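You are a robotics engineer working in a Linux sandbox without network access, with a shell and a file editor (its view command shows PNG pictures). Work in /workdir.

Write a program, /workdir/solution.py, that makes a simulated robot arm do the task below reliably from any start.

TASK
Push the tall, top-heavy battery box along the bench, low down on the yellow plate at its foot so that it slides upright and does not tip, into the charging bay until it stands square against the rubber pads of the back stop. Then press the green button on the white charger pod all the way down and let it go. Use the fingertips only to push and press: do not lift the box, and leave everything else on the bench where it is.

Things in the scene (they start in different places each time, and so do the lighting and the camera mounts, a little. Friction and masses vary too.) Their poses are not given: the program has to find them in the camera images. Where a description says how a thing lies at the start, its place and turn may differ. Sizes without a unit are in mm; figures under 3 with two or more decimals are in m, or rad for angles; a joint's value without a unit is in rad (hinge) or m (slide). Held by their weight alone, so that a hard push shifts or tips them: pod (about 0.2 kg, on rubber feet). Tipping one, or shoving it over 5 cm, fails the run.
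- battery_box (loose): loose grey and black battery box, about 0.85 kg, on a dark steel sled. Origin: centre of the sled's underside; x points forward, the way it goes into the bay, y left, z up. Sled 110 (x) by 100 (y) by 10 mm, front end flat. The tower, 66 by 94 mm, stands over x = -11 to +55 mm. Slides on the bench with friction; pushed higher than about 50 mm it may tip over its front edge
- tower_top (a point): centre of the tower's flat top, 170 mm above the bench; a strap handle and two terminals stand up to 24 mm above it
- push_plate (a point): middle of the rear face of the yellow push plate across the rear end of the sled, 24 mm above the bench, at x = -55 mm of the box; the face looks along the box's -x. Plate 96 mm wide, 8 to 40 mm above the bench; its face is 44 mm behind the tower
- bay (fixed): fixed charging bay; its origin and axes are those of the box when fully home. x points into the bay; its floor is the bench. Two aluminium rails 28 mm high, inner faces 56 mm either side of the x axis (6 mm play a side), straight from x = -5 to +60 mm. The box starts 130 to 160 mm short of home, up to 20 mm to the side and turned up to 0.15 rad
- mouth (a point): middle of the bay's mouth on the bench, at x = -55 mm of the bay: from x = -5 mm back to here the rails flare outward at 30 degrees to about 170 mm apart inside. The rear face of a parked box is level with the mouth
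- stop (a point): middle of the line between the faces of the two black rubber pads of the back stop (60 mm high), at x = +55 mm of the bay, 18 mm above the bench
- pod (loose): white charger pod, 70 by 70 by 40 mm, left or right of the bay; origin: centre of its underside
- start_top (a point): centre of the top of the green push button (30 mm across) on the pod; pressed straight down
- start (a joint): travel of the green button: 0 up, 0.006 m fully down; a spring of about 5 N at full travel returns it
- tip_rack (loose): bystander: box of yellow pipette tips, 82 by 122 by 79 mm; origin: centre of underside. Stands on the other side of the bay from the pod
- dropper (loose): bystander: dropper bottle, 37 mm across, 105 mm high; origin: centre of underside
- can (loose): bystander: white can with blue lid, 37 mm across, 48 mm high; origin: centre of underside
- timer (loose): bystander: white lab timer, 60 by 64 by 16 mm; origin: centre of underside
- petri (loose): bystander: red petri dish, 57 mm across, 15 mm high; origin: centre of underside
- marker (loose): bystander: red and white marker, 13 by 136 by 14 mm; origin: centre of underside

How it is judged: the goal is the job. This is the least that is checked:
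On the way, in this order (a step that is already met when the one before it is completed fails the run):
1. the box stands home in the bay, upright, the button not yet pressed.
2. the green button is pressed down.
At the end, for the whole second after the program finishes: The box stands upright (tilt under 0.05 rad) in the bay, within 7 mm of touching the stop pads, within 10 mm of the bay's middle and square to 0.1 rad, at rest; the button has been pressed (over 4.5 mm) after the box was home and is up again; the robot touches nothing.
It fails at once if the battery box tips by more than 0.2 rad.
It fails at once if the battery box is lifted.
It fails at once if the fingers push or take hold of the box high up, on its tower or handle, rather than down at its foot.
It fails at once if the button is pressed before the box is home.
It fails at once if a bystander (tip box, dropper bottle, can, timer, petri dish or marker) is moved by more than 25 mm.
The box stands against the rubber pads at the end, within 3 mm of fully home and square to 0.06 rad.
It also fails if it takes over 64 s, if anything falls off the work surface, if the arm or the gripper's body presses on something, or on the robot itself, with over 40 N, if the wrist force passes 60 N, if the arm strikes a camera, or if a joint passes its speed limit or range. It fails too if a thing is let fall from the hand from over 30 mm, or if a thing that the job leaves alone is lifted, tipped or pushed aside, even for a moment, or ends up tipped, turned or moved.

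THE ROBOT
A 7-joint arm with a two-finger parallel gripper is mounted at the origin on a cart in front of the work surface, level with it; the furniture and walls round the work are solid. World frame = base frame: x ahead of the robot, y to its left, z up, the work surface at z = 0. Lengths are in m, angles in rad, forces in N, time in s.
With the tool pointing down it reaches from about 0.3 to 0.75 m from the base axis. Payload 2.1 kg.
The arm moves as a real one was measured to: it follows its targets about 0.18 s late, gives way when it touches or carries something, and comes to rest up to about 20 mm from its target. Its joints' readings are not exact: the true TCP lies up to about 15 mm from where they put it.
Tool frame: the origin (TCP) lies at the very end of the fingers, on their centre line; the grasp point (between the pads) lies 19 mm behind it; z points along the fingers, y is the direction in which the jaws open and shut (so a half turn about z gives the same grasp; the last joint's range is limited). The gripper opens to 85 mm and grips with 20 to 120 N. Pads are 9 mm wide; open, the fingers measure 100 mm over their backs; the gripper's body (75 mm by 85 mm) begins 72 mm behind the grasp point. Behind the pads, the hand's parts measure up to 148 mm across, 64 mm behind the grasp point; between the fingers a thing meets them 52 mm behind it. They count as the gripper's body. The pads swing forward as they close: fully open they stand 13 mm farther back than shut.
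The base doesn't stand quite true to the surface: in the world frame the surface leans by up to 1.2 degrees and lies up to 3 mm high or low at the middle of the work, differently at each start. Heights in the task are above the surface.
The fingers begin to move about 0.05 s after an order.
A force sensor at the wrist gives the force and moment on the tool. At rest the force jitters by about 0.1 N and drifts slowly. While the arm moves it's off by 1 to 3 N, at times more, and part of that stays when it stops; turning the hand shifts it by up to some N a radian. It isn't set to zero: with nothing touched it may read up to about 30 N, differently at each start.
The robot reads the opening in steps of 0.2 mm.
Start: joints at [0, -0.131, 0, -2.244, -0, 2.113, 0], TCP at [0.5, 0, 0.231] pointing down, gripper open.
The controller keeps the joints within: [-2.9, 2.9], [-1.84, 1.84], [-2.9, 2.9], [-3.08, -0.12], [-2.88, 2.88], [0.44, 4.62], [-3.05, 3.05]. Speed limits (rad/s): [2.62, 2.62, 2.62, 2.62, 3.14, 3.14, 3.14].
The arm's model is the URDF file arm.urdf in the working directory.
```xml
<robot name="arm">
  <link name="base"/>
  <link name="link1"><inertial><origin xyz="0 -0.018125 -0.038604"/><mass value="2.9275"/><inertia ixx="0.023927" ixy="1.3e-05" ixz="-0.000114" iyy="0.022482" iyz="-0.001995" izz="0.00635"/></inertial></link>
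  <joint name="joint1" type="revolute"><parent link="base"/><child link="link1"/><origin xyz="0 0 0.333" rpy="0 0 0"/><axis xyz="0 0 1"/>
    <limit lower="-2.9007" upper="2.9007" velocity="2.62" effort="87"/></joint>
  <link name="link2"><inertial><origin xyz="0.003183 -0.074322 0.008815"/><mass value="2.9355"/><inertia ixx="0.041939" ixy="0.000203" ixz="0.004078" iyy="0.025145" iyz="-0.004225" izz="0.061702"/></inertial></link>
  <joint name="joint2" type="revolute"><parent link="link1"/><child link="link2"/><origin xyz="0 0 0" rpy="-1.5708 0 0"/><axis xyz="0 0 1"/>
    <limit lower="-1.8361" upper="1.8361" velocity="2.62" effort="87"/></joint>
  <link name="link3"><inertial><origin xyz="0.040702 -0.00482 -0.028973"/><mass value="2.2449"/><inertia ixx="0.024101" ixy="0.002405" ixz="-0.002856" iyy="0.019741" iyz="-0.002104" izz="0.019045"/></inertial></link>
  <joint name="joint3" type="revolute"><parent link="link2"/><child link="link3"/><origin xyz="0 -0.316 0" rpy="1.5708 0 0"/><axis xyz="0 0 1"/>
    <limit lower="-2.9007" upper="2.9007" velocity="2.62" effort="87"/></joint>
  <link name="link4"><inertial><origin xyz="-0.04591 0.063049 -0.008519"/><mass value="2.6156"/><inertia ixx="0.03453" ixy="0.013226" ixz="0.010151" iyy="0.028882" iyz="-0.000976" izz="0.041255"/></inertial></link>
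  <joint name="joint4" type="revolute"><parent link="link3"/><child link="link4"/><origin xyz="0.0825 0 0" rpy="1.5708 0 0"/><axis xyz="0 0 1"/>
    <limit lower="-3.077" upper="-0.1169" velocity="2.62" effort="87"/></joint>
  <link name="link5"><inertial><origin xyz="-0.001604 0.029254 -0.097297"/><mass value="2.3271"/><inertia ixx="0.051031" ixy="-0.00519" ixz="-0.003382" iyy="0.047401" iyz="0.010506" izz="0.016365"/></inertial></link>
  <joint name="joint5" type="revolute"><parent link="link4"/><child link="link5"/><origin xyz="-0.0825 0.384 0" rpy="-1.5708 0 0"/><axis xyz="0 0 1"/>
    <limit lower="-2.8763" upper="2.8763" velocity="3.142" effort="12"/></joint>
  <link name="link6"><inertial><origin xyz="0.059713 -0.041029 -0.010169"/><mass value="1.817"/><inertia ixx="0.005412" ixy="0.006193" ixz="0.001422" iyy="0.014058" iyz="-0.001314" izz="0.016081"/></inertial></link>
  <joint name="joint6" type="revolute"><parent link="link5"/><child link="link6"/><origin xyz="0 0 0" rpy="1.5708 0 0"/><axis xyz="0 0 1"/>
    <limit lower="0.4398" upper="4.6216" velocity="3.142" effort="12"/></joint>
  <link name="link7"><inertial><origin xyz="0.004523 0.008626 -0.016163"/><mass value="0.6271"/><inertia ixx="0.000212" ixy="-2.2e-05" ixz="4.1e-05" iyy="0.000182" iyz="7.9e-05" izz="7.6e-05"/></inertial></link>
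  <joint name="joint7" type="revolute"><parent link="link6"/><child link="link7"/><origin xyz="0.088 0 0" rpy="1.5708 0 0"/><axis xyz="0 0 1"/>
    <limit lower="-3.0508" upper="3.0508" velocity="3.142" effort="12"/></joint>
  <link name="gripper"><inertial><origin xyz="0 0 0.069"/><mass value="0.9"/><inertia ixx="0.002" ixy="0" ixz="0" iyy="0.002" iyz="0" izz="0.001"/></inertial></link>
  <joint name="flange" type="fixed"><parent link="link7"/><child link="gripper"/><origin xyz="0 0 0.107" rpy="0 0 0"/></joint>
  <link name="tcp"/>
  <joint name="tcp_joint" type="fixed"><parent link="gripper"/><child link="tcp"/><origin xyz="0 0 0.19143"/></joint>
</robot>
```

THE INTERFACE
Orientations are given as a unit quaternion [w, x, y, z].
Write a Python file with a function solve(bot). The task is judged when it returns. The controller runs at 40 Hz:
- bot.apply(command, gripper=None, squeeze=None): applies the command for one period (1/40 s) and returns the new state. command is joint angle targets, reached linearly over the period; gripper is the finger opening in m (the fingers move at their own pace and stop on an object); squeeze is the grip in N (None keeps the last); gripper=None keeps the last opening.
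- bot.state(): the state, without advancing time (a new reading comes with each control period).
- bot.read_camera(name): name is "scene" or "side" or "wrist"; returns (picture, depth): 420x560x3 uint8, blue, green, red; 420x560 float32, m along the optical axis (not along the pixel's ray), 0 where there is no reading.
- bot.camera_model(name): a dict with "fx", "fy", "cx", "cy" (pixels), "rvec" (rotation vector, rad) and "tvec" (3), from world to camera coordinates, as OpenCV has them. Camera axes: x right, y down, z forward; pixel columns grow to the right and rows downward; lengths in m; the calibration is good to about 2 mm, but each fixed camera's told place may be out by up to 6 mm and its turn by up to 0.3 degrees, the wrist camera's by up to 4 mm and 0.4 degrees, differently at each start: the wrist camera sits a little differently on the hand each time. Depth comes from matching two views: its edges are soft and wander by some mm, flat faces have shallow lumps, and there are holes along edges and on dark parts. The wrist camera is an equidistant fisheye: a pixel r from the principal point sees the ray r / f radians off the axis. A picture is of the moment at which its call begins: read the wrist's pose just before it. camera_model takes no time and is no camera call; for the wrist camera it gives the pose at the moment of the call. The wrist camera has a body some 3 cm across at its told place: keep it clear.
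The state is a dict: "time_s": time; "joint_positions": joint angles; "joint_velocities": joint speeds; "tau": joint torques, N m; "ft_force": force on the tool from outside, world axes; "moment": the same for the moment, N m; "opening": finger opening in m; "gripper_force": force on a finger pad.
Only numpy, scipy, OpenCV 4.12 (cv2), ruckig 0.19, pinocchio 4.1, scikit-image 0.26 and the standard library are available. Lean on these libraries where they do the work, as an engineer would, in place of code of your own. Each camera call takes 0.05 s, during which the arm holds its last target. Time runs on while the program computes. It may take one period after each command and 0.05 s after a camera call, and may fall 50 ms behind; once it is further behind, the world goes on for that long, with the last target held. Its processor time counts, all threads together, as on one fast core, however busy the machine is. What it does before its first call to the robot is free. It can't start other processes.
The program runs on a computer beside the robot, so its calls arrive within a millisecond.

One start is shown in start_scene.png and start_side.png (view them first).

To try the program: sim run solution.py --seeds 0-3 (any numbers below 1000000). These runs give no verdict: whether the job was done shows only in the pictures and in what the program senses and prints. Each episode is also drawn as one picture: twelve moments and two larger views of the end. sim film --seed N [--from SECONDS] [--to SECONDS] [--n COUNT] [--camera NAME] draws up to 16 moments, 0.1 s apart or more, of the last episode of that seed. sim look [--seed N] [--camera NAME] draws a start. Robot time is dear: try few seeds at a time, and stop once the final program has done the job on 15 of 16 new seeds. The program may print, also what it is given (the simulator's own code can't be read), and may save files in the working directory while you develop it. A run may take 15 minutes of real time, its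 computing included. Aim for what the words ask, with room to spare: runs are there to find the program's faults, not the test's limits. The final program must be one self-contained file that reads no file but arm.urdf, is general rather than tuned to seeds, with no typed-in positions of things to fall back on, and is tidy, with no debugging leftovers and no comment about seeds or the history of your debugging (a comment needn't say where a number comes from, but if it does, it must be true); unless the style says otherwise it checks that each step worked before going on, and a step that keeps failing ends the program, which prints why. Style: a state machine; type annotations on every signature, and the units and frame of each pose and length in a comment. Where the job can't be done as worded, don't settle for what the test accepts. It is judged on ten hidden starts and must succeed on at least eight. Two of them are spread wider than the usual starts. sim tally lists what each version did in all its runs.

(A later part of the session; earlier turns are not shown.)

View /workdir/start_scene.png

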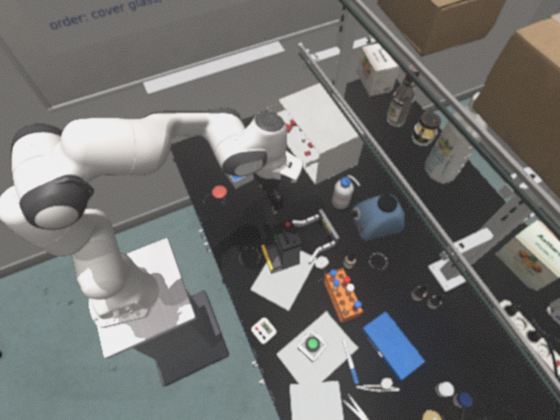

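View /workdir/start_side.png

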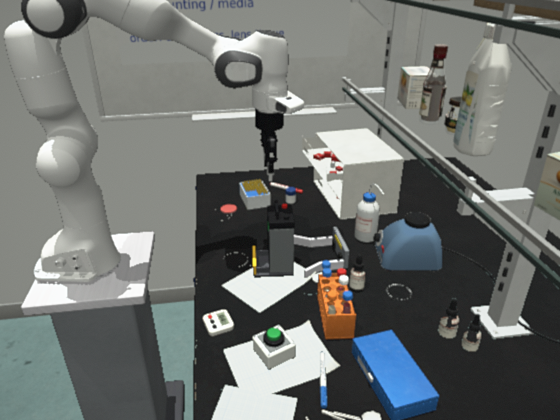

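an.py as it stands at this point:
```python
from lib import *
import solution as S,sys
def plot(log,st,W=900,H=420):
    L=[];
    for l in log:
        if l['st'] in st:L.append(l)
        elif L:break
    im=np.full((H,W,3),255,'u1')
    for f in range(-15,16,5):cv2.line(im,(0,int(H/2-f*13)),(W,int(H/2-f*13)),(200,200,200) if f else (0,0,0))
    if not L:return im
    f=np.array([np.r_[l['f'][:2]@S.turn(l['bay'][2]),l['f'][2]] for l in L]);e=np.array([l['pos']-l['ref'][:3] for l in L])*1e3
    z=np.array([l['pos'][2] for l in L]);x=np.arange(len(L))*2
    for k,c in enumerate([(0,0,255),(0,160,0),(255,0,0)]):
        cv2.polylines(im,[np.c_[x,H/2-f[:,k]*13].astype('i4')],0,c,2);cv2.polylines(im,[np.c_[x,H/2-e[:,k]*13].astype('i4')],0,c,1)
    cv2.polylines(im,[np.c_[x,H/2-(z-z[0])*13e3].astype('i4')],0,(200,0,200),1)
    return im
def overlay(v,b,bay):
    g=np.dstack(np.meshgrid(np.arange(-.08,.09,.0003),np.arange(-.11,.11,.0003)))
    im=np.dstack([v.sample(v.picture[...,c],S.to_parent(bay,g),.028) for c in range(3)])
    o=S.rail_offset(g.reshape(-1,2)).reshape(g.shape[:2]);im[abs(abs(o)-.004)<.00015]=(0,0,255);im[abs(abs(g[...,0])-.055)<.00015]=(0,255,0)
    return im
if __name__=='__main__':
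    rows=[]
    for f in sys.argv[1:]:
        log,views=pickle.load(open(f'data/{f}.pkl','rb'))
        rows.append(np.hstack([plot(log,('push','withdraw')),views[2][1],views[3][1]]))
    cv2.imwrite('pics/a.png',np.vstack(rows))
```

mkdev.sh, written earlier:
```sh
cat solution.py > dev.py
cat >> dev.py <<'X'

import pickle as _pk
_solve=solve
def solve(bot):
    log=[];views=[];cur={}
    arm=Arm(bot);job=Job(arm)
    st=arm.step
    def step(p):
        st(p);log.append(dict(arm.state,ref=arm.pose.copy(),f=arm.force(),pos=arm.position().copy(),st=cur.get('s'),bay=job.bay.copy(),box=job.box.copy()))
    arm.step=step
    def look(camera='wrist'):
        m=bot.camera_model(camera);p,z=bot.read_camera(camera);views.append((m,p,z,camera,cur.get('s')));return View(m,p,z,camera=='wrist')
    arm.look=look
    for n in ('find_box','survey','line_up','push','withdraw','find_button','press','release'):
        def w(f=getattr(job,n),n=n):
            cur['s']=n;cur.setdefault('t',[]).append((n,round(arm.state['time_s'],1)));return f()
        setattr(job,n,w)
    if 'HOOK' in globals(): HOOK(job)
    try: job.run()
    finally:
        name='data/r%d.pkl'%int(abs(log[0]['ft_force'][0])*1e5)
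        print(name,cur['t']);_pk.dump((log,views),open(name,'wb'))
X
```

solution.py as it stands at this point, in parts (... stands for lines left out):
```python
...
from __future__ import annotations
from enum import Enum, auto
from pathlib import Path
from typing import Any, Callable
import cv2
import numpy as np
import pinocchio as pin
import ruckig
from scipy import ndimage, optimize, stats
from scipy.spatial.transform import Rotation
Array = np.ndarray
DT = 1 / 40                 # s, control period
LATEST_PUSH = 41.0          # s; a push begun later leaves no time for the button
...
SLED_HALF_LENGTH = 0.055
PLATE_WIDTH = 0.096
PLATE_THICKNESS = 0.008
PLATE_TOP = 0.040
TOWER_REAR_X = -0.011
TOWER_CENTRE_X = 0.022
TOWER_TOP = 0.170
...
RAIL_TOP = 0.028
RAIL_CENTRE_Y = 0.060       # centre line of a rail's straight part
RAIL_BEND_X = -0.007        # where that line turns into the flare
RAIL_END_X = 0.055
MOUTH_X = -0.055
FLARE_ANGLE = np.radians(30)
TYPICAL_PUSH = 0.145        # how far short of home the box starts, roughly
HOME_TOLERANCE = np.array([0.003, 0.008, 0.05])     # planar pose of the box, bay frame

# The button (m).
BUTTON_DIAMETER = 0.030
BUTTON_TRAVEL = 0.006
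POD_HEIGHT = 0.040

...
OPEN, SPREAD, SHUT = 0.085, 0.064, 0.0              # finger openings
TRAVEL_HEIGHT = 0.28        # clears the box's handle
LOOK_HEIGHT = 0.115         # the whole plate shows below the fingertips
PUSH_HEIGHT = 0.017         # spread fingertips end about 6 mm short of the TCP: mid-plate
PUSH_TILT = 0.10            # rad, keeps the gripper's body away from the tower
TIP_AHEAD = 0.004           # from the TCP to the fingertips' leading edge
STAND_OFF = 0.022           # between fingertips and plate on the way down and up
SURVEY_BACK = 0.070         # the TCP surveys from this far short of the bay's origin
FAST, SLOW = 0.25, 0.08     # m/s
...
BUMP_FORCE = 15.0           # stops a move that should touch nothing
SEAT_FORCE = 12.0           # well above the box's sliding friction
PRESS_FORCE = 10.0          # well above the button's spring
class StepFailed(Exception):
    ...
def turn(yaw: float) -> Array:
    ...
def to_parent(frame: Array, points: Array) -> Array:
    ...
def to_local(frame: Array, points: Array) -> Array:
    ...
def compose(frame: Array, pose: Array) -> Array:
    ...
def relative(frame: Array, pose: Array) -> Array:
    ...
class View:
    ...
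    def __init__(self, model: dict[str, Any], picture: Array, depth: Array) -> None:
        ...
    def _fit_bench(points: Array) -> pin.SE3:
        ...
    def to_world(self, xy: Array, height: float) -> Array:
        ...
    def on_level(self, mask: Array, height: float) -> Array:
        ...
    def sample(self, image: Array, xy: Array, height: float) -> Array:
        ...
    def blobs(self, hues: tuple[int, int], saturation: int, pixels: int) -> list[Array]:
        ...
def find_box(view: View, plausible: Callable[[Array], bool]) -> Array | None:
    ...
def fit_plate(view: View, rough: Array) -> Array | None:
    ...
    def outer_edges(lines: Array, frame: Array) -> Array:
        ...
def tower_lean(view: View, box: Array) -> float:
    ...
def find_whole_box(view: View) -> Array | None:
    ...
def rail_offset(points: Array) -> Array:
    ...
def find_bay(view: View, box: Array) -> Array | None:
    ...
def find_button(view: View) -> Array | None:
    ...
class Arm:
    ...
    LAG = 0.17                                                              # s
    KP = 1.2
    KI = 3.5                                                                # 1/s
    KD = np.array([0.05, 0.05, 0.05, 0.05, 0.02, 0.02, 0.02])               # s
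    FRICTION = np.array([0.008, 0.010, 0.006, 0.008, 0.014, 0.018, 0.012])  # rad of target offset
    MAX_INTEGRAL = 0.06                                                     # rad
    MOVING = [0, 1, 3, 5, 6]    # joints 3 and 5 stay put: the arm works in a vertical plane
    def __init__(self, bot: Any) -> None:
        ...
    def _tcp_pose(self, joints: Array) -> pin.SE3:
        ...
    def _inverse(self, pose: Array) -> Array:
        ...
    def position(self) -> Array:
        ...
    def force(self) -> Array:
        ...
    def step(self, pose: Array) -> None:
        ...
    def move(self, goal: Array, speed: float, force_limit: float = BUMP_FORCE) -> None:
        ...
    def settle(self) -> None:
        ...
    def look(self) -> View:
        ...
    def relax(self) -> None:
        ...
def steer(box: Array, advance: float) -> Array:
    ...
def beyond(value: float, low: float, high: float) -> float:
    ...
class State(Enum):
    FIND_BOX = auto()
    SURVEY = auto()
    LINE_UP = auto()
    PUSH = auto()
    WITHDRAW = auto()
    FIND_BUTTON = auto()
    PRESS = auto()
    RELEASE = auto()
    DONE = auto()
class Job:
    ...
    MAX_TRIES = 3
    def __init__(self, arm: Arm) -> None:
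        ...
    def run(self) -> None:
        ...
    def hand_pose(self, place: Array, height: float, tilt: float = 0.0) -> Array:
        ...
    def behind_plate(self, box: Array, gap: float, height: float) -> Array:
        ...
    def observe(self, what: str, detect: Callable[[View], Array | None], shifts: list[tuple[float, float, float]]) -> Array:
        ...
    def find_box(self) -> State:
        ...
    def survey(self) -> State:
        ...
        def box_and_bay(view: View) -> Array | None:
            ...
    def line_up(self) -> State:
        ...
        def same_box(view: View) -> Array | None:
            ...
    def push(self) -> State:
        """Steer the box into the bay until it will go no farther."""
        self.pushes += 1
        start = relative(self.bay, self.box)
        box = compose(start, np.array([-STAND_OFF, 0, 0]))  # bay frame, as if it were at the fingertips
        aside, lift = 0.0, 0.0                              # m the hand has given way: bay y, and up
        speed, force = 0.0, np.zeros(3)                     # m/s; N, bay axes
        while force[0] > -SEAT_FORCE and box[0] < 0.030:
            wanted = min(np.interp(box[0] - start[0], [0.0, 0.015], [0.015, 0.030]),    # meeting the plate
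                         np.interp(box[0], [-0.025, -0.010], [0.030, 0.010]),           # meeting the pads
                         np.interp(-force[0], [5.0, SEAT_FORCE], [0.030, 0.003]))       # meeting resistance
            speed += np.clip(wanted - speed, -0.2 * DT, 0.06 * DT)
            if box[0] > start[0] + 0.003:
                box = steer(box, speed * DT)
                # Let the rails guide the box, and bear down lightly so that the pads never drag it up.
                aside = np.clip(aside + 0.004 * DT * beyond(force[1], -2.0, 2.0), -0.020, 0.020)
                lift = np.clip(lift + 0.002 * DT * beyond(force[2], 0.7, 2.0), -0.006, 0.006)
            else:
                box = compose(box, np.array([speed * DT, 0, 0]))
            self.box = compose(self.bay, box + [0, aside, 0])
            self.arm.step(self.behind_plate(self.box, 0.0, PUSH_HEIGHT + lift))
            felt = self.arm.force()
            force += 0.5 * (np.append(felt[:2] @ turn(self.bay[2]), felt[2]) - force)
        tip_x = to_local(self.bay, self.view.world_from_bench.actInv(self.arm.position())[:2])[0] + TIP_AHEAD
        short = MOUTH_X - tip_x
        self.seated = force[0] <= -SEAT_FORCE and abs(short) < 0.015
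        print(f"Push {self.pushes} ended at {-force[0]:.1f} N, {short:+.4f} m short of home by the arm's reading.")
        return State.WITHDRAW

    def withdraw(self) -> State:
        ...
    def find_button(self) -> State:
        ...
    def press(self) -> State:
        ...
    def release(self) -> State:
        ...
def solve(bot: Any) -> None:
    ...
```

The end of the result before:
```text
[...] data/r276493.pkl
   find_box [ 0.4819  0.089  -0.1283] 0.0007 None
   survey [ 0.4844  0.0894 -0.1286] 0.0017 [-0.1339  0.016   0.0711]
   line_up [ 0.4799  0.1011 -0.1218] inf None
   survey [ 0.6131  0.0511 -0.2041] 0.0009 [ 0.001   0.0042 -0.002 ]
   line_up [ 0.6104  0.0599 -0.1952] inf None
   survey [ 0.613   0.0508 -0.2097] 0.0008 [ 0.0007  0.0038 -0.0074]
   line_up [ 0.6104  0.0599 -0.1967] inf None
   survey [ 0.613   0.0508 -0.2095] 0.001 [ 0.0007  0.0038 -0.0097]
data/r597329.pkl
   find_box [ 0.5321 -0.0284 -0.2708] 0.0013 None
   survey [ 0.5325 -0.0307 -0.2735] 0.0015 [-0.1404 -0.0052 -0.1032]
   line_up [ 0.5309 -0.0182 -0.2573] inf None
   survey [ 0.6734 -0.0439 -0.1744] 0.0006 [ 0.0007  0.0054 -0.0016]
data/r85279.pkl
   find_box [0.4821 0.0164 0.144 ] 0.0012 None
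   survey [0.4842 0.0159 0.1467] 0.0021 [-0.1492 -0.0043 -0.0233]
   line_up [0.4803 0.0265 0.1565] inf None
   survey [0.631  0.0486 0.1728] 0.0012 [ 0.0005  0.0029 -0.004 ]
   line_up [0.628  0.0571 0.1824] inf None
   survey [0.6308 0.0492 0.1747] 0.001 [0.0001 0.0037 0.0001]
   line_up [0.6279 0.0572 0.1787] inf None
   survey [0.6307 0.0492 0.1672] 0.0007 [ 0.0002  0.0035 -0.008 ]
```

```bash
cd /workdir; mk(){ sh mkdev.sh; cat >> dev.py <<E

def HOOK(job):
    f=job.push
    def push():
        if job.pushes==0: job.bay=compose(job.bay,np.array([0,$1,0]))
        return f()
    job.push=push
E
cp dev.py $2; }; mk 0.012 stress1.py; mk -0.026 stress2.py; sim run stress1.py --seeds 6; sim run stress2.py --seeds 7
```

```text
seed 6: ran (35.0 s)
  peaks (forces smoothed over 0.04 s; joint_speed as a share of its limit): {'wrist_N': 15.59, 'joint_speed': 0.37}
  printed:
    Box in the bay frame: x -0.1290 m, y +0.0059 m, yaw -0.051 rad.
    Push 1 ended at 12.1 N, -0.0010 m short of home by the arm's reading.
    Box in the bay frame: x -0.0012 m, y +0.0037 m, yaw -0.039 rad.
    Press 1 ended at 10.7 N after 0.0057 m of travel.
    Done: the box is home, and the button was pressed and let go.
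    data/r255208.pkl [('find_box', 0.0), ('survey', 1.8), ('line_up', 3.5), ('push', 9.7), ('withdraw', 17.5), ('survey', 21.0), ('find_button', 22.4), ('press', 27.1), ('release', 31.6)]
seed 6 drawn, picture: /workdir/pics/film_15_6.png
1 run
seed 7: ran (36.23 s)
  peaks (forces smoothed over 0.04 s; joint_speed as a share of its limit): {'wrist_N': 16.04, 'joint_speed': 0.39}
  printed:
    Box in the bay frame: x -0.1487 m, y +0.0138 m, yaw +0.095 rad.
    Push 1 ended at 12.1 N, -0.0015 m short of home by the arm's reading.
    Box in the bay frame: x +0.0006 m, y -0.0057 m, yaw -0.003 rad.
    Press 1 ended at 10.1 N after 0.0063 m of travel.
    Done: the box is home, and the button was pressed and let go.
    data/r148459.pkl [('find_box', 0.0), ('survey', 1.8), ('line_up', 3.5), ('push', 9.7), ('withdraw', 18.8), ('survey', 22.2), ('find_button', 23.6), ('press', 28.0), ('release', 32.5)]
seed 7 drawn, picture: /workdir/pics/film_16_7.png
1 run
```

```bash
cd /workdir; python3 an.py r255208 r148459; sim film --seed 7 --from 10 --to 19 --n 8 --camera side
```

View /workdir/pics/a.png

```text
picture: /workdir/pics/part_0_7.png
```

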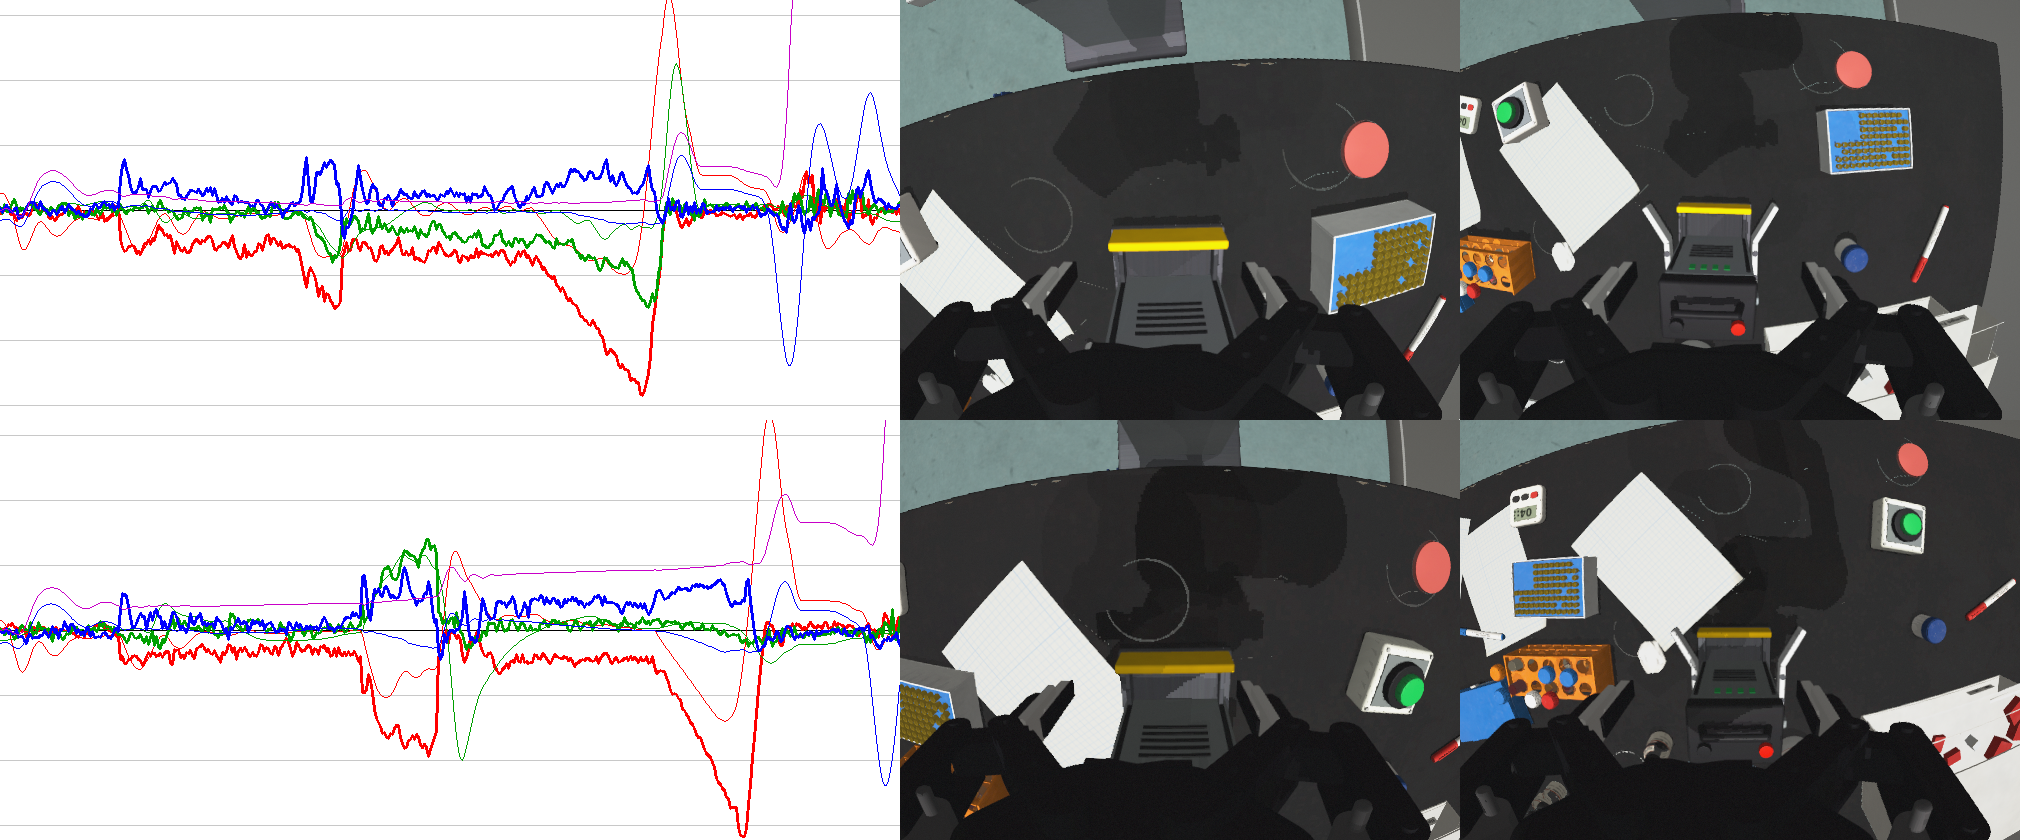

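```bash
cd /workdir; sed -i 's/beyond(force\[1\], -2.0, 2.0)/beyond(force[1], -1.5, 1.5)/; s/\[0.003, 0.008, 0.05\]/[0.003, 0.008, 0.04]/' solution.py; sh mkdev.sh; cat >> dev.py <<E

def HOOK(job):
    f=job.push
    def push():
        global SEAT_FORCE
        if job.pushes==0: job.bay=compose(job.bay,np.array([0,0.024,0]));SEAT_FORCE=5.5
        r=f();SEAT_FORCE=12.0;return r
    job.push=push
E
cp dev.py stress3.py; sim run stress3.py --seeds 8
```

View /workdir/pics/part_0_7.png

```bash
cd /workdir; cat solution.py; awk 'length>110{print FILENAME": "FNR": "length}' solution.py
```

```text
seed 8: ran (49.97 s, 0.07 s of it while the program computed)
  peaks (forces smoothed over 0.04 s; joint_speed as a share of its limit): {'wrist_N': 14.74, 'joint_speed': 0.41}
  printed:
    Box in the bay frame: x -0.1324 m, y -0.0049 m, yaw -0.034 rad.
    Push 1 ended at 5.7 N, +0.0739 m short of home by the arm's reading.
    Box in the bay frame: x -0.0691 m, y +0.0091 m, yaw +0.113 rad.
    Push 2 ended at 12.2 N, -0.0007 m short of home by the arm's reading.
    Box in the bay frame: x +0.0007 m, y +0.0045 m, yaw -0.009 rad.
    Press 1 ended at 10.5 N after 0.0056 m of travel.
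    Done: the box is home, and the button was pressed and let go.
    data/r6007.pkl [('find_box', 0.0), ('survey', 1.8), ('line_up', 3.6), ('push', 9.8), ('withdraw', 13.7), ('survey', 16.7), ('line_up', 20.0), ('push', 26.0), ('withdraw', 31.9), ('survey', 35.4), ('find_button', 36.8), ('press', 41.5), ('release', 46.2)]
seed 8 drawn, picture: /workdir/pics/film_17_8.png
1 run
```

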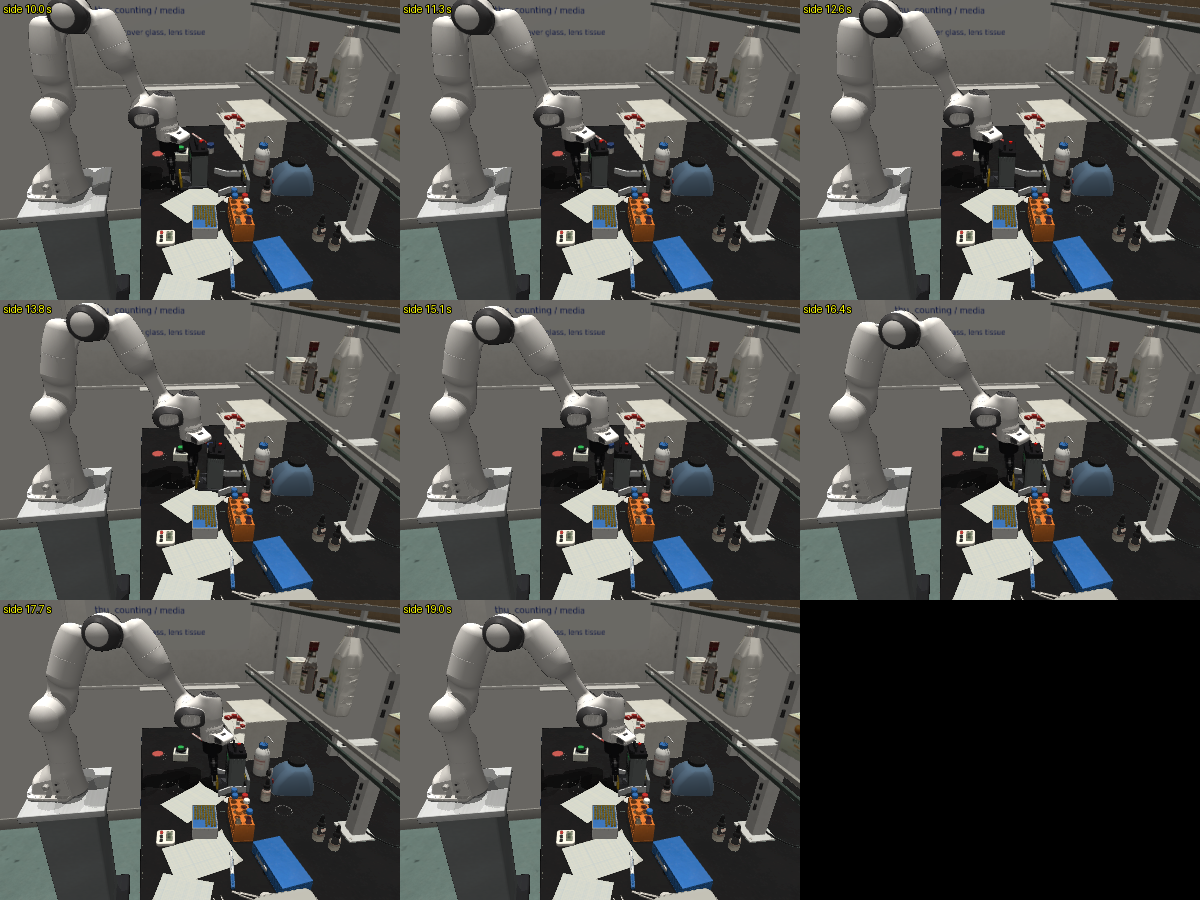

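```text
"""Push the battery box home into its charging bay, then press the green button.

A state machine (see Job):

    FIND_BOX -> SURVEY -> LINE_UP -> PUSH -> WITHDRAW -> SURVEY (again, as the check)
                  `-- box is home --> FIND_BUTTON -> PRESS -> RELEASE -> DONE

The box is pushed with two spread fingertips, so that it can be steered as well as moved.
Whatever is touched is first measured from close by with the wrist camera, which cancels
most of the error in the joint readings.

Units are m, rad, N and s throughout. Frames:
    world  the robot's base frame, as the joint readings put it
    bench  the world frame levelled on the bench as one picture shows it (z = 0 on the bench)
    box    origin under the centre of the sled, x forward, y left
    bay    the box frame when the box is fully home
A planar pose is [x, y, yaw]. A hand pose is [x, y, z, yaw, tilt] of the TCP in the world frame;
tilt leans the wrist back towards the base, from fingers straight down.
"""
from __future__ import annotations

from enum import Enum, auto
from pathlib import Path
from typing import Any, Callable

import cv2
import numpy as np
import pinocchio as pin
import ruckig
from scipy import ndimage, optimize, stats
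from scipy.spatial.transform import Rotation

Array = np.ndarray

DT = 1 / 40                 # s, control period
LATEST_PUSH = 41.0          # s; a push begun later leaves no time for the button

# The box (m, box frame).
SLED_HALF_LENGTH = 0.055
PLATE_WIDTH = 0.096
PLATE_THICKNESS = 0.008
PLATE_TOP = 0.040
TOWER_REAR_X = -0.011
TOWER_CENTRE_X = 0.022
TOWER_TOP = 0.170

# The bay (m, bay frame).
RAIL_TOP = 0.028
RAIL_CENTRE_Y = 0.060       # centre line of a rail's straight part
RAIL_BEND_X = -0.007        # where that line turns into the flare
RAIL_END_X = 0.055
MOUTH_X = -0.055
FLARE_ANGLE = np.radians(30)
TYPICAL_PUSH = 0.145        # how far short of home the box starts, roughly
HOME_TOLERANCE = np.array([0.003, 0.008, 0.04])     # planar pose of the box, bay frame

# The button (m).
BUTTON_DIAMETER = 0.030
BUTTON_TRAVEL = 0.006
POD_HEIGHT = 0.040

# The hand (m; heights are of the TCP above the bench).
OPEN, SPREAD, SHUT = 0.085, 0.064, 0.0              # finger openings
TRAVEL_HEIGHT = 0.28        # clears the box's handle
LOOK_HEIGHT = 0.115         # the whole plate shows below the fingertips
PUSH_HEIGHT = 0.017         # spread fingertips end about 6 mm short of the TCP: mid-plate
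PUSH_TILT = 0.10            # rad, keeps the gripper's body away from the tower
TIP_AHEAD = 0.004           # from the TCP to the fingertips' leading edge
STAND_OFF = 0.022           # between fingertips and plate on the way down and up
SURVEY_BACK = 0.070         # the TCP surveys from this far short of the bay's origin
FAST, SLOW = 0.25, 0.08     # m/s

# Forces (N).
BUMP_FORCE = 15.0           # stops a move that should touch nothing
SEAT_FORCE = 12.0           # well above the box's sliding friction
PRESS_FORCE = 10.0          # well above the button's spring


class StepFailed(Exception):
    """A step did not do what it should, and the job can't go on."""


# ---------------------------------------------------------------------------------------------
# Planar geometry
# ---------------------------------------------------------------------------------------------

def turn(yaw: float) -> Array:
    """2x2 rotation matrix for yaw (rad)."""
    return np.array([[np.cos(yaw), -np.sin(yaw)], [np.sin(yaw), np.cos(yaw)]])


def to_parent(frame: Array, points: Array) -> Array:
    """Points (..., 2; m) given in a planar frame, expressed in that frame's parent."""
    return np.asarray(points) @ turn(frame[2]).T + frame[:2]


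def to_local(frame: Array, points: Array) -> Array:
    """Points (..., 2; m) given in a planar frame's parent, expressed in that frame."""
    return (np.asarray(points) - frame[:2]) @ turn(frame[2])


def compose(frame: Array, pose: Array) -> Array:
    """A planar pose (m, rad) given in a frame, expressed in that frame's parent."""
    return np.append(to_parent(frame, pose[:2]), frame[2] + pose[2])


def relative(frame: Array, pose: Array) -> Array:
    """A planar pose (m, rad) given in a frame's parent, expressed in that frame."""
    return np.append(to_local(frame, pose[:2]), pose[2] - frame[2])


# ---------------------------------------------------------------------------------------------
# Perception
# ---------------------------------------------------------------------------------------------

class View:
    """One colour and depth picture from the wrist fisheye, with its geometry in the bench frame."""

    def __init__(self, model: dict[str, Any], picture: Array, depth: Array) -> None:
        self.picture = picture
        self.hsv = cv2.cvtColor(picture, cv2.COLOR_BGR2HSV)
        self.valid = depth > 0
        self.focal = np.array([model["fx"], model["fy"]])       # pixels
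        self.centre = np.array([model["cx"], model["cy"]])      # pixels

        rows, columns = np.indices(depth.shape)
        angles = (np.dstack([columns, rows]) - self.centre) / self.focal
        off_axis = np.maximum(np.linalg.norm(angles, axis=2, keepdims=True), 1e-9)
        rays = np.dstack([angles * np.tan(off_axis) / off_axis, np.ones(depth.shape)])  # camera frame

        world_from_camera = pin.SE3(pin.exp3(np.ravel(model["rvec"])), np.ravel(model["tvec"])).inverse()
        sample = (rays[::6, ::6] * depth[::6, ::6, None])[self.valid[::6, ::6]]
        self.world_from_bench = self._fit_bench(
            sample @ world_from_camera.rotation.T + world_from_camera.translation)
        self.camera = self.world_from_bench.inverse() * world_from_camera   # pose, bench frame
        self.rays = rays @ self.camera.rotation.T
        self.points = self.camera.translation + self.rays * depth[..., None]    # m, bench frame
        self.height = np.where(self.valid, self.points[..., 2], np.nan)         # m above the bench

    @staticmethod
    def _fit_bench(points: Array) -> pin.SE3:
        """The bench frame's pose in the world, from points (n, 3; m, world frame)."""
        reach = np.linalg.norm(points[:, :2], axis=1)
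        points = points[(np.abs(points[:, 2]) < 0.04) & (reach > 0.28) & (reach < 0.8)]
        if len(points) < 100:
            raise StepFailed("the camera shows too little of the bench")
        design = np.column_stack([points[:, :2], np.ones(len(points))])
        plane = optimize.least_squares(
            lambda p: design @ p - points[:, 2], [0, 0, np.median(points[:, 2])],
            jac=lambda p: design.copy(), loss="cauchy", f_scale=0.0015).x
        level = Rotation.align_vectors([[-plane[0], -plane[1], 1]], [[0, 0, 1]])[0]
        return pin.SE3(level.as_matrix(), np.array([0, 0, plane[2]]))

    def to_world(self, xy: Array, height: float) -> Array:
        """World position (m) of the point at xy and height (m, bench frame)."""
        return self.world_from_bench.act(np.append(xy, height))

    def on_level(self, mask: Array, height: float) -> Array:
        """Where the masked pixels' rays meet the given height: (n, 2; m, bench frame)."""
        rays, eye = self.rays[mask], self.camera.translation
        return eye[:2] + rays[:, :2] * (height - eye[2]) / rays[:, 2:]

    def sample(self, image: Array, xy: Array, height: float) -> Array:
        """Values of a one-channel image where the points at xy (..., 2; m, bench frame) show."""
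        points = np.concatenate([xy, np.full(xy.shape[:-1] + (1,), height)], axis=-1)
        local = (points - self.camera.translation) @ self.camera.rotation
        radius = np.maximum(np.linalg.norm(local[..., :2], axis=-1, keepdims=True), 1e-9)
        pixels = local[..., :2] / radius * np.arctan2(radius, local[..., 2:]) * self.focal + self.centre
        return ndimage.map_coordinates(image, [pixels[..., 1], pixels[..., 0]], order=1)

    def blobs(self, hues: tuple[int, int], saturation: int, pixels: int) -> list[Array]:
        """Masks of the patches of one colour that have enough pixels, largest first."""
        mask = cv2.inRange(self.hsv, (hues[0], saturation, 35), (hues[1], 255, 255))
        _, labels, sizes, _ = cv2.connectedComponentsWithStats(mask)
        areas = sizes[1:, cv2.CC_STAT_AREA]
        masks = [labels == i + 1 for i in np.argsort(-areas)[:30] if areas[i] >= pixels]
        return [m for m in masks if (m & self.valid).sum() >= pixels / 2]


def find_box(view: View, plausible: Callable[[Array], bool]) -> Array | None:
    """Planar pose of the box (bench frame), from a yellow strip of the plate's size and height.

    Poses for which plausible is false are passed over: the plate is not the only yellow thing.
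    """
    for blob in view.blobs(hues=(17, 36), saturation=120, pixels=80):
        if abs(np.nanpercentile(view.height[blob], 90) - PLATE_TOP) > 0.006:
            continue
        centre, sides, degrees = cv2.minAreaRect(view.on_level(blob, PLATE_TOP).astype(np.float32))
        if not (PLATE_WIDTH - 0.010 < max(sides) < PLATE_WIDTH + 0.025 and min(sides) < 0.04):
            continue
        yaw = np.radians(degrees + (90 if sides[0] > sides[1] else 0))
        yaw = (yaw + np.pi / 2) % np.pi - np.pi / 2     # the plate faces the robot
        box = fit_plate(view, np.array([*centre, yaw]))
        if box is not None and plausible(box):
            return box
    return None


def fit_plate(view: View, rough: Array) -> Array | None:
    """Planar pose of the box from the plate's rough planar pose (both bench frame).

    Of the plate's outline, the long edge farthest from the camera belongs to its top whichever
    face shows, so that edge gives x and yaw; the ends of the top give y.
    """
    blue, green, red = cv2.split(view.picture.astype(np.float32))
    yellow = np.maximum(np.minimum(red, green) - blue, 0)
    step = 0.0002   # m between samples

    def outer_edges(lines: Array, frame: Array) -> Array:
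        """On each line of points (n, m, 2; m, in frame), the last one that is yellow."""
        values = view.sample(yellow, to_parent(frame, lines), PLATE_TOP)
        # Judged against the colour within 3 mm, as shadows may fall across the plate.
        nearby = ndimage.maximum_filter1d(values, 2 * round(0.003 / step) + 1, axis=1)
        inside = (values > 0.5 * nearby) & (nearby > 0.2 * values.max(axis=1, keepdims=True))
        return lines[np.arange(len(lines)), -1 - np.argmax(inside[:, ::-1], axis=1)]

    away = 1.0 if to_local(rough, view.camera.translation[:2])[0] < 0 else -1.0
    across = np.dstack(np.meshgrid(away * np.arange(-0.005, 0.025, step), np.linspace(-0.04, 0.04, 41)))
    edge = outer_edges(across, rough)
    slope, offset, _, _ = stats.theilslopes(edge[:, 0], edge[:, 1], method="joint")
    top = compose(rough, np.array([offset - away * PLATE_THICKNESS / 2, 0, -np.arctan(slope)]))

    along = np.arange(0.040, 0.065, step)
    ends = outer_edges(np.array([np.column_stack([0 * along, side * along]) for side in (1, -1)]), top)[:, 1]
    if abs(ends[0] - ends[1] - PLATE_WIDTH) > 0.008:
        return None
    return compose(top, np.array([SLED_HALF_LENGTH - PLATE_THICKNESS / 2, ends.mean(), 0]))


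def tower_lean(view: View, box: Array) -> float:
    """How far (m) the rear edge of the tower's top is from where it is on an upright box.

    The box is a planar pose in the bench frame. Infinite if no tower shows there.
    """
    top = to_local(box, view.points[np.abs(view.height - TOWER_TOP) < 0.006][:, :2])
    top = top[np.all(np.abs(top - [TOWER_CENTRE_X, 0]) < 0.06, axis=1)]
    if len(top) < 200:
        return np.inf
    return float(abs(np.percentile(top[:, 0], 2) - TOWER_REAR_X))


def find_whole_box(view: View) -> Array | None:
    """Planar pose of the box (bench frame) in a picture from above: a plate with the tower ahead."""
    return find_box(view, lambda box: tower_lean(view, box) < 0.03)


def rail_offset(points: Array) -> Array:
    """How far points (n, 2; m, bay frame) lie outside the nearer rail's centre line (m)."""
    past_bend = np.maximum(RAIL_BEND_X - points[:, 0], 0)
    offset = np.abs(points[:, 1]) - RAIL_CENTRE_Y - past_bend * np.tan(FLARE_ANGLE)
    return offset * np.where(past_bend > 0, np.cos(FLARE_ANGLE), 1)


def find_bay(view: View, box: Array) -> Array | None:
    """Planar pose of the bay from the tops of its rails, near the box (both bench frame)."""
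    tops = view.on_level(np.abs(view.height - RAIL_TOP) < 0.006, RAIL_TOP)

    # Coarse: slide and turn a drawing of the rails over a map of what has their height.
    cell = 0.002                                            # m
    map_corner, map_cells = np.array([-0.12, -0.22]), (220, 220)        # m, box frame
    drawing_corner, drawing_cells = np.array([-0.10, -0.12]), (100, 120)    # m from the bay's origin
    occupied = np.histogram2d(*((to_local(box, tops) - map_corner) / cell).T, bins=map_cells,
                              range=[(0, n) for n in map_cells])[0] > 0
    grid = (np.indices(drawing_cells).reshape(2, -1).T + 0.5) * cell + drawing_corner
    candidates = []
    for yaw in np.arange(-0.4, 0.41, 0.04):
        local = grid @ turn(yaw)
        offset = np.abs(rail_offset(local))
        drawing = np.select([offset < 0.004, offset < 0.007, offset < 0.012], [1.0, 0.0, -0.8])
        drawing *= (local[:, 0] > MOUTH_X) & (local[:, 0] < RAIL_END_X)
        match = cv2.matchTemplate(occupied.astype(np.float32),
                                  drawing.reshape(drawing_cells).astype(np.float32), cv2.TM_CCORR)
        best = np.array(np.unravel_index(match.argmax(), match.shape))
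        candidates.append((match.max(), np.append(best * cell + map_corner - drawing_corner, yaw)))
    bay = compose(box, max(candidates, key=lambda c: c[0])[1])

    # Fine: fit the centre lines to the points near them.
    for gate in (0.008, 0.006):
        local = to_local(bay, tops)
        near = (np.abs(rail_offset(local)) < gate) & (local[:, 0] > MOUTH_X + 0.008) & (local[:, 0] < RAIL_END_X - 0.008)
        on_flare = local[near, 0] < RAIL_BEND_X
        if min(np.sum(on_flare & (side * local[near, 1] > 0)) for side in (1, -1)) < 50:
            return None
        bay = optimize.least_squares(lambda pose: rail_offset(to_local(pose, tops[near])), bay).x
    return bay


def find_button(view: View) -> Array | None:
    """Centre of the green button's top (m, bench frame): a green disc just above the pod."""
    for blob in view.blobs(hues=(50, 85), saturation=90, pixels=30):
        height = np.nanpercentile(view.height[blob], 70)
        if not POD_HEIGHT < height < POD_HEIGHT + 0.035:
            continue
        disc = view.on_level(blob, height)
        _, radius = cv2.minEnclosingCircle(disc.astype(np.float32))
        if not 0.7 * BUTTON_DIAMETER < 2 * radius < 1.7 * BUTTON_DIAMETER:
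            continue
        # The button's side shows towards the camera; the far rim belongs to its top alone.
        middle = disc.mean(axis=0)
        sight = middle - view.camera.translation[:2]
        frame = np.append(middle, np.arctan2(sight[1], sight[0]))
< truncated lines 302-371 >
... self.FRICTION * np.tanh(speed / 0.01) + self.integral
                   + self.KP * error + self.KD * (speed - self.state["joint_velocities"]))
        self.joints, self.pose = joints, np.array(pose)
        self.state = self.bot.apply(command, gripper=self.opening)

    def move(self, goal: Array, speed: float, force_limit: float = BUMP_FORCE) -> None:
        """Move straight to a hand pose at up to speed (m/s), stopping if the force (N) is too high."""
        start = self.pose
        length = max(np.linalg.norm((goal - start) * [1, 1, 1, 0.2, 0.3]), 1e-4)   # m; turns count too
        request, profile = ruckig.InputParameter(1), ruckig.Trajectory(1)
        request.target_position = [length]
        request.max_velocity, request.max_acceleration, request.max_jerk = [speed], [0.5], [2.0]
        ruckig.Ruckig(1).calculate(request, profile)
        for time in np.arange(DT, profile.duration + DT, DT):
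            self.step(start + (goal - start) * profile.at_time(min(time, profile.duration))[0][0] / length)
            if np.linalg.norm(self.force()) > force_limit:
                raise StepFailed(f"the hand ran into something at {self.position().round(3)} m")

    def settle(self) -> None:
        """Wait for the hand to rest at its reference, then tare the force sensor."""
        forces = []
        for _ in range(round(1.5 / DT)):
            self.step(self.pose)
            still = np.abs(self.state["joint_velocities"]).max() < 0.02
            forces = forces + [self.state["ft_force"]] if still else []
            if len(forces) >= 5 and np.linalg.norm(self.position() - self.pose[:3]) < 0.002:
                break
        if np.linalg.norm(self.position() - self.pose[:3]) > 0.008:
            raise StepFailed(f"the hand did not reach {self.pose[:3].round(3)} m")
        self.force_zero = np.mean(forces[-5:] or [self.state["ft_force"]], axis=0)

    def look(self) -> View:
        """Take a picture with the wrist camera; the arm should be at rest."""
        model = self.bot.camera_model("wrist")
        return View(model, *self.bot.read_camera("wrist"))

    def relax(self) -> None:
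        """Stop where the arm is, and stop pressing on whatever it touches."""
        self.state = self.bot.apply(self.state["joint_positions"])


# ---------------------------------------------------------------------------------------------
# Pushing
# ---------------------------------------------------------------------------------------------

def steer(box: Array, advance: float) -> Array:
    """The planar pose of the box (bay frame) after pushing it on by advance (m).

    The middle of the sled's front is aimed at the bay's axis, short of the straight rails; between
    them the box is only squared up. Turning and side-slip are limited so that the line of the
    pushing force stays between the fingertips: then both stay on the plate, and the box moves as
    if fixed to the hand.
    """
    lever = SLED_HALF_LENGTH + TOWER_CENTRE_X   # m, plate to centre of friction
    gyration = 0.038                            # m, radius of the sled's friction about that centre
    reach = 0.028                               # m, farthest the force's line may lie off the plate's middle
    aim_x = -0.020                              # m, bay frame

    front = to_parent(box, [SLED_HALF_LENGTH, 0])
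    course = -front[1] / max(aim_x - front[0], 0.015) if front[0] < 0 else 0.0
    curvature = np.clip((np.clip(course / 2, -0.15, 0.15) - box[2]) / 0.025, -6.0, 6.0)     # 1/m
    slip = course - box[2] - (SLED_HALF_LENGTH - TOWER_CENTRE_X) * curvature
    turning = gyration ** 2 * curvature
    slip = np.clip(slip, (-reach - turning) / lever, (reach - turning) / lever)
    return compose(box, advance * np.array([1, slip - TOWER_CENTRE_X * curvature, curvature]))


def beyond(value: float, low: float, high: float) -> float:
    """How far value lies outside the band from low to high (signed; 0 inside)."""
    return float(value - np.clip(value, low, high))


# ---------------------------------------------------------------------------------------------
# The job
# ---------------------------------------------------------------------------------------------

class State(Enum):
    FIND_BOX = auto()
    SURVEY = auto()
    LINE_UP = auto()
    PUSH = auto()
    WITHDRAW = auto()
    FIND_BUTTON = auto()
    PRESS = auto()
    RELEASE = auto()
    DONE = auto()


class Job:
    """The state machine: each state's method does its step, checks it and names the next state."""

    MAX_TRIES = 3

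    def __init__(self, arm: Arm) -> None:
        self.arm = arm
        self.view: View                     # the latest picture; it defines the bench frame
        self.box = np.zeros(3)              # planar pose, bench frame
        self.bay = np.zeros(3)              # planar pose, bench frame
        self.button = np.zeros(3)           # m, bench frame: centre of the top, not pressed
        self.seated = False                 # the last push ended against something firm, near home
        self.pressed = False                # the last press bottomed out after the button's travel
        self.pushes = 0
        self.presses = 0

    def run(self) -> None:
        steps: dict[State, Callable[[], State]] = {
            State.FIND_BOX: self.find_box, State.SURVEY: self.survey, State.LINE_UP: self.line_up,
            State.PUSH: self.push, State.WITHDRAW: self.withdraw, State.FIND_BUTTON: self.find_button,
            State.PRESS: self.press, State.RELEASE: self.release}
        state = State.FIND_BOX
        try:
            while state is not State.DONE:
                state = steps[state]()
        except StepFailed as reason:
            self.arm.relax()
            print(f"Gave up in {state.name}: {reason}.")
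        else:
            print("Done: the box is home, and the button was pressed and let go.")

    def hand_pose(self, place: Array, height: float, tilt: float = 0.0) -> Array:
        """The hand pose with the TCP at a planar pose and a height (m, bench frame); tilt in rad."""
        return np.append(self.view.to_world(place[:2], height), [place[2], tilt])

    def behind_plate(self, box: Array, gap: float, height: float) -> Array:
        """The hand pose with the fingertips gap (m) behind the plate of a box (bench frame)."""
        return self.hand_pose(compose(box, np.array([-SLED_HALF_LENGTH - TIP_AHEAD - gap, 0, 0])), height, PUSH_TILT)

    def observe(self, what: str, detect: Callable[[View], Array | None], shifts: list[tuple[float, float, float]]) -> Array:
        """Detect something with the wrist camera: from here, else from each shift (m, world axes)."""
        start = self.arm.pose
        for shift in [(0.0, 0.0, 0.0), *shifts]:
            self.arm.move(start + np.append(shift, [0, 0]), FAST)
            self.arm.settle()
            self.view = self.arm.look()
            found = detect(self.view)
            if found is not None:
                return found
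        raise StepFailed(f"the camera does not show {what}")

    def find_box(self) -> State:
        """Rise clear of the box and find it; the bay lies ahead of it."""
        self.arm.move(np.array([*self.arm.pose[:2], TRAVEL_HEIGHT, 0, 0]), FAST)
        self.box = self.observe("the box", find_whole_box, [(0.06, 0, 0.04), (-0.04, 0.12, 0.04), (-0.04, -0.12, 0.04)])
        self.bay = compose(self.box, np.array([TYPICAL_PUSH, 0, 0]))    # only aims the first survey
        return State.SURVEY

    def survey(self) -> State:
        """Measure the box and the bay in one picture from above, and decide whether it is home."""
        def box_and_bay(view: View) -> Array | None:
            box = find_whole_box(view)
            bay = None if box is None else find_bay(view, box)
            return None if bay is None else np.array([box, bay])

        self.arm.opening = OPEN
        self.arm.move(self.hand_pose(compose(self.bay, np.array([-SURVEY_BACK, 0, 0])), TRAVEL_HEIGHT), FAST)
        self.box, self.bay = self.observe("the box and the bay", box_and_bay, [(0.025, 0, 0.03), (-0.04, 0, 0.03)])
        if tower_lean(self.view, self.box) > 0.05 * TOWER_TOP:
            raise StepFailed("the box does not stand upright")
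        error = relative(self.bay, self.box)
        print(f"Box in the bay frame: x {error[0]:+.4f} m, y {error[1]:+.4f} m, yaw {error[2]:+.3f} rad.")
        if self.seated and np.all(np.abs(error) < HOME_TOLERANCE):
            return State.FIND_BUTTON
        if self.pushes == self.MAX_TRIES or self.arm.state["time_s"] > LATEST_PUSH:
            raise StepFailed(f"the box is not home after {self.pushes} pushes")
        return State.LINE_UP

    def line_up(self) -> State:
        """Come down behind the plate, measuring it again on the way."""
        def same_box(view: View) -> Array | None:
            return find_box(view, lambda box: np.linalg.norm(box[:2] - self.box[:2]) < 0.035)

        self.arm.move(self.behind_plate(self.box, STAND_OFF, TRAVEL_HEIGHT), FAST)
        self.arm.move(self.behind_plate(self.box, STAND_OFF, LOOK_HEIGHT), FAST)
        box = self.observe("the push plate", same_box, [(0, 0, 0.03), (0, 0, 0.06)])
        # The plate has not moved: its seeming shift is the joint readings' error, and the bay shares it.
        plate = np.array([-SLED_HALF_LENGTH, 0])
        self.bay[:2] += to_parent(box, plate) - to_parent(self.box, plate)
        self.box = box
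        self.arm.opening = SPREAD
        self.arm.move(self.behind_plate(self.box, STAND_OFF, PUSH_HEIGHT + 0.05), FAST)
        self.arm.move(self.behind_plate(self.box, STAND_OFF, PUSH_HEIGHT), SLOW)
        self.arm.settle()
        return State.PUSH

    def push(self) -> State:
        """Steer the box into the bay until it will go no farther."""
        self.pushes += 1
        start = relative(self.bay, self.box)
        box = compose(start, np.array([-STAND_OFF, 0, 0]))  # bay frame, as if it were at the fingertips
        aside, lift = 0.0, 0.0                              # m the hand has given way: bay y, and up
        speed, force = 0.0, np.zeros(3)                     # m/s; N, bay axes
        while force[0] > -SEAT_FORCE and box[0] < 0.030:
            wanted = min(np.interp(box[0] - start[0], [0.0, 0.015], [0.015, 0.030]),    # meeting the plate
                         np.interp(box[0], [-0.025, -0.010], [0.030, 0.010]),           # meeting the pads
                         np.interp(-force[0], [5.0, SEAT_FORCE], [0.030, 0.003]))       # meeting resistance
            speed += np.clip(wanted - speed, -0.2 * DT, 0.06 * DT)
            if box[0] > start[0] + 0.003:
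                box = steer(box, speed * DT)
                # Let the rails guide the box, and bear down lightly so that the pads never drag it up.
                aside = np.clip(aside + 0.004 * DT * beyond(force[1], -1.5, 1.5), -0.020, 0.020)
                lift = np.clip(lift + 0.002 * DT * beyond(force[2], 0.7, 2.0), -0.006, 0.006)
            else:
                box = compose(box, np.array([speed * DT, 0, 0]))
            self.box = compose(self.bay, box + [0, aside, 0])
            self.arm.step(self.behind_plate(self.box, 0.0, PUSH_HEIGHT + lift))
            felt = self.arm.force()
            force += 0.5 * (np.append(felt[:2] @ turn(self.bay[2]), felt[2]) - force)
        tip_x = to_local(self.bay, self.view.world_from_bench.actInv(self.arm.position())[:2])[0] + TIP_AHEAD
        short = MOUTH_X - tip_x
        self.seated = force[0] <= -SEAT_FORCE and abs(short) < 0.015
        print(f"Push {self.pushes} ended at {-force[0]:.1f} N, {short:+.4f} m short of home by the arm's reading.")
        return State.WITHDRAW

    def withdraw(self) -> State:
        """Back off the plate before rising, so that nothing drags on it."""
        clear = self.behind_plate(self.box, STAND_OFF + 0.008, PUSH_HEIGHT)
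        clear[2] = self.arm.pose[2]
        self.arm.move(clear, SLOW, force_limit=2 * SEAT_FORCE)
        self.arm.settle()
        self.arm.move(self.behind_plate(self.box, STAND_OFF + 0.008, TRAVEL_HEIGHT), FAST)
        return State.SURVEY

    def find_button(self) -> State:
        """Find the button from on high, then measure it from just above with the fingers shut."""
        button = self.observe("the green button", find_button, [(-0.06, 0.15, 0.02), (-0.06, -0.15, 0.02)])
        self.arm.opening = SHUT
        place = np.append(button[:2], self.bay[2])
        self.arm.move(self.hand_pose(place, TRAVEL_HEIGHT), FAST)
        self.arm.move(self.hand_pose(place, button[2] + 0.08), FAST)
        self.button = self.observe("the green button", find_button, [(0, 0, 0.04), (0.02, 0, 0.08)])
        return State.PRESS

    def press(self) -> State:
        """Press straight down until the button bottoms out, feeling its travel on the way."""
        self.presses += 1
        place, height = np.append(self.button[:2], self.bay[2]), self.button[2] + 0.012
        self.arm.move(self.hand_pose(place, height + 0.02), FAST)
        self.arm.move(self.hand_pose(place, height), SLOW)
        self.arm.settle()
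        if self.arm.state["opening"] > 0.005:
            raise StepFailed("the fingers did not shut")
        trace = []      # TCP height (m, world frame) and upward force (N)
        while self.arm.force()[2] < PRESS_FORCE and height > self.button[2] - 0.030:
            height -= 0.012 * DT
            self.arm.step(self.hand_pose(place, height))
            trace.append((self.arm.position()[2], self.arm.force()[2]))
        heights, forces = np.array(trace).T
        travel = heights[forces < 1.5].min(initial=heights[0]) - heights[-1]
        self.pressed = forces[-1] >= PRESS_FORCE and travel > BUTTON_TRAVEL / 2
        print(f"Press {self.presses} ended at {forces[-1]:.1f} N after {travel:.4f} m of travel.")
        for _ in range(round(0.2 / DT)):
            self.arm.step(self.arm.pose)
        return State.RELEASE

    def release(self) -> State:
        """Lift off the button and see that it is up again."""
        place = np.append(self.button[:2], self.bay[2])
        self.arm.move(self.hand_pose(place, self.button[2] + 0.08), SLOW, force_limit=2 * PRESS_FORCE)
        button = self.observe("the green button", find_button, [(0, 0, 0.04), (0.02, 0, 0.08)])
        if button[2] < self.button[2] - BUTTON_TRAVEL / 2:
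            raise StepFailed("the button has not come up again")
        self.button = button
        if self.pressed:
            return State.DONE
        if self.presses == self.MAX_TRIES:
            raise StepFailed(f"the button did not go down in {self.presses} presses")
        return State.PRESS


def solve(bot: Any) -> None:
    """Do the job with the given robot."""
    Job(Arm(bot)).run()
solution.py: 280: 121
solution.py: 326: 112
solution.py: 351: 113
solution.py: 353: 122
solution.py: 496: 117
solution.py: 498: 124
solution.py: 513: 120
solution.py: 526: 115
solution.py: 581: 115
```

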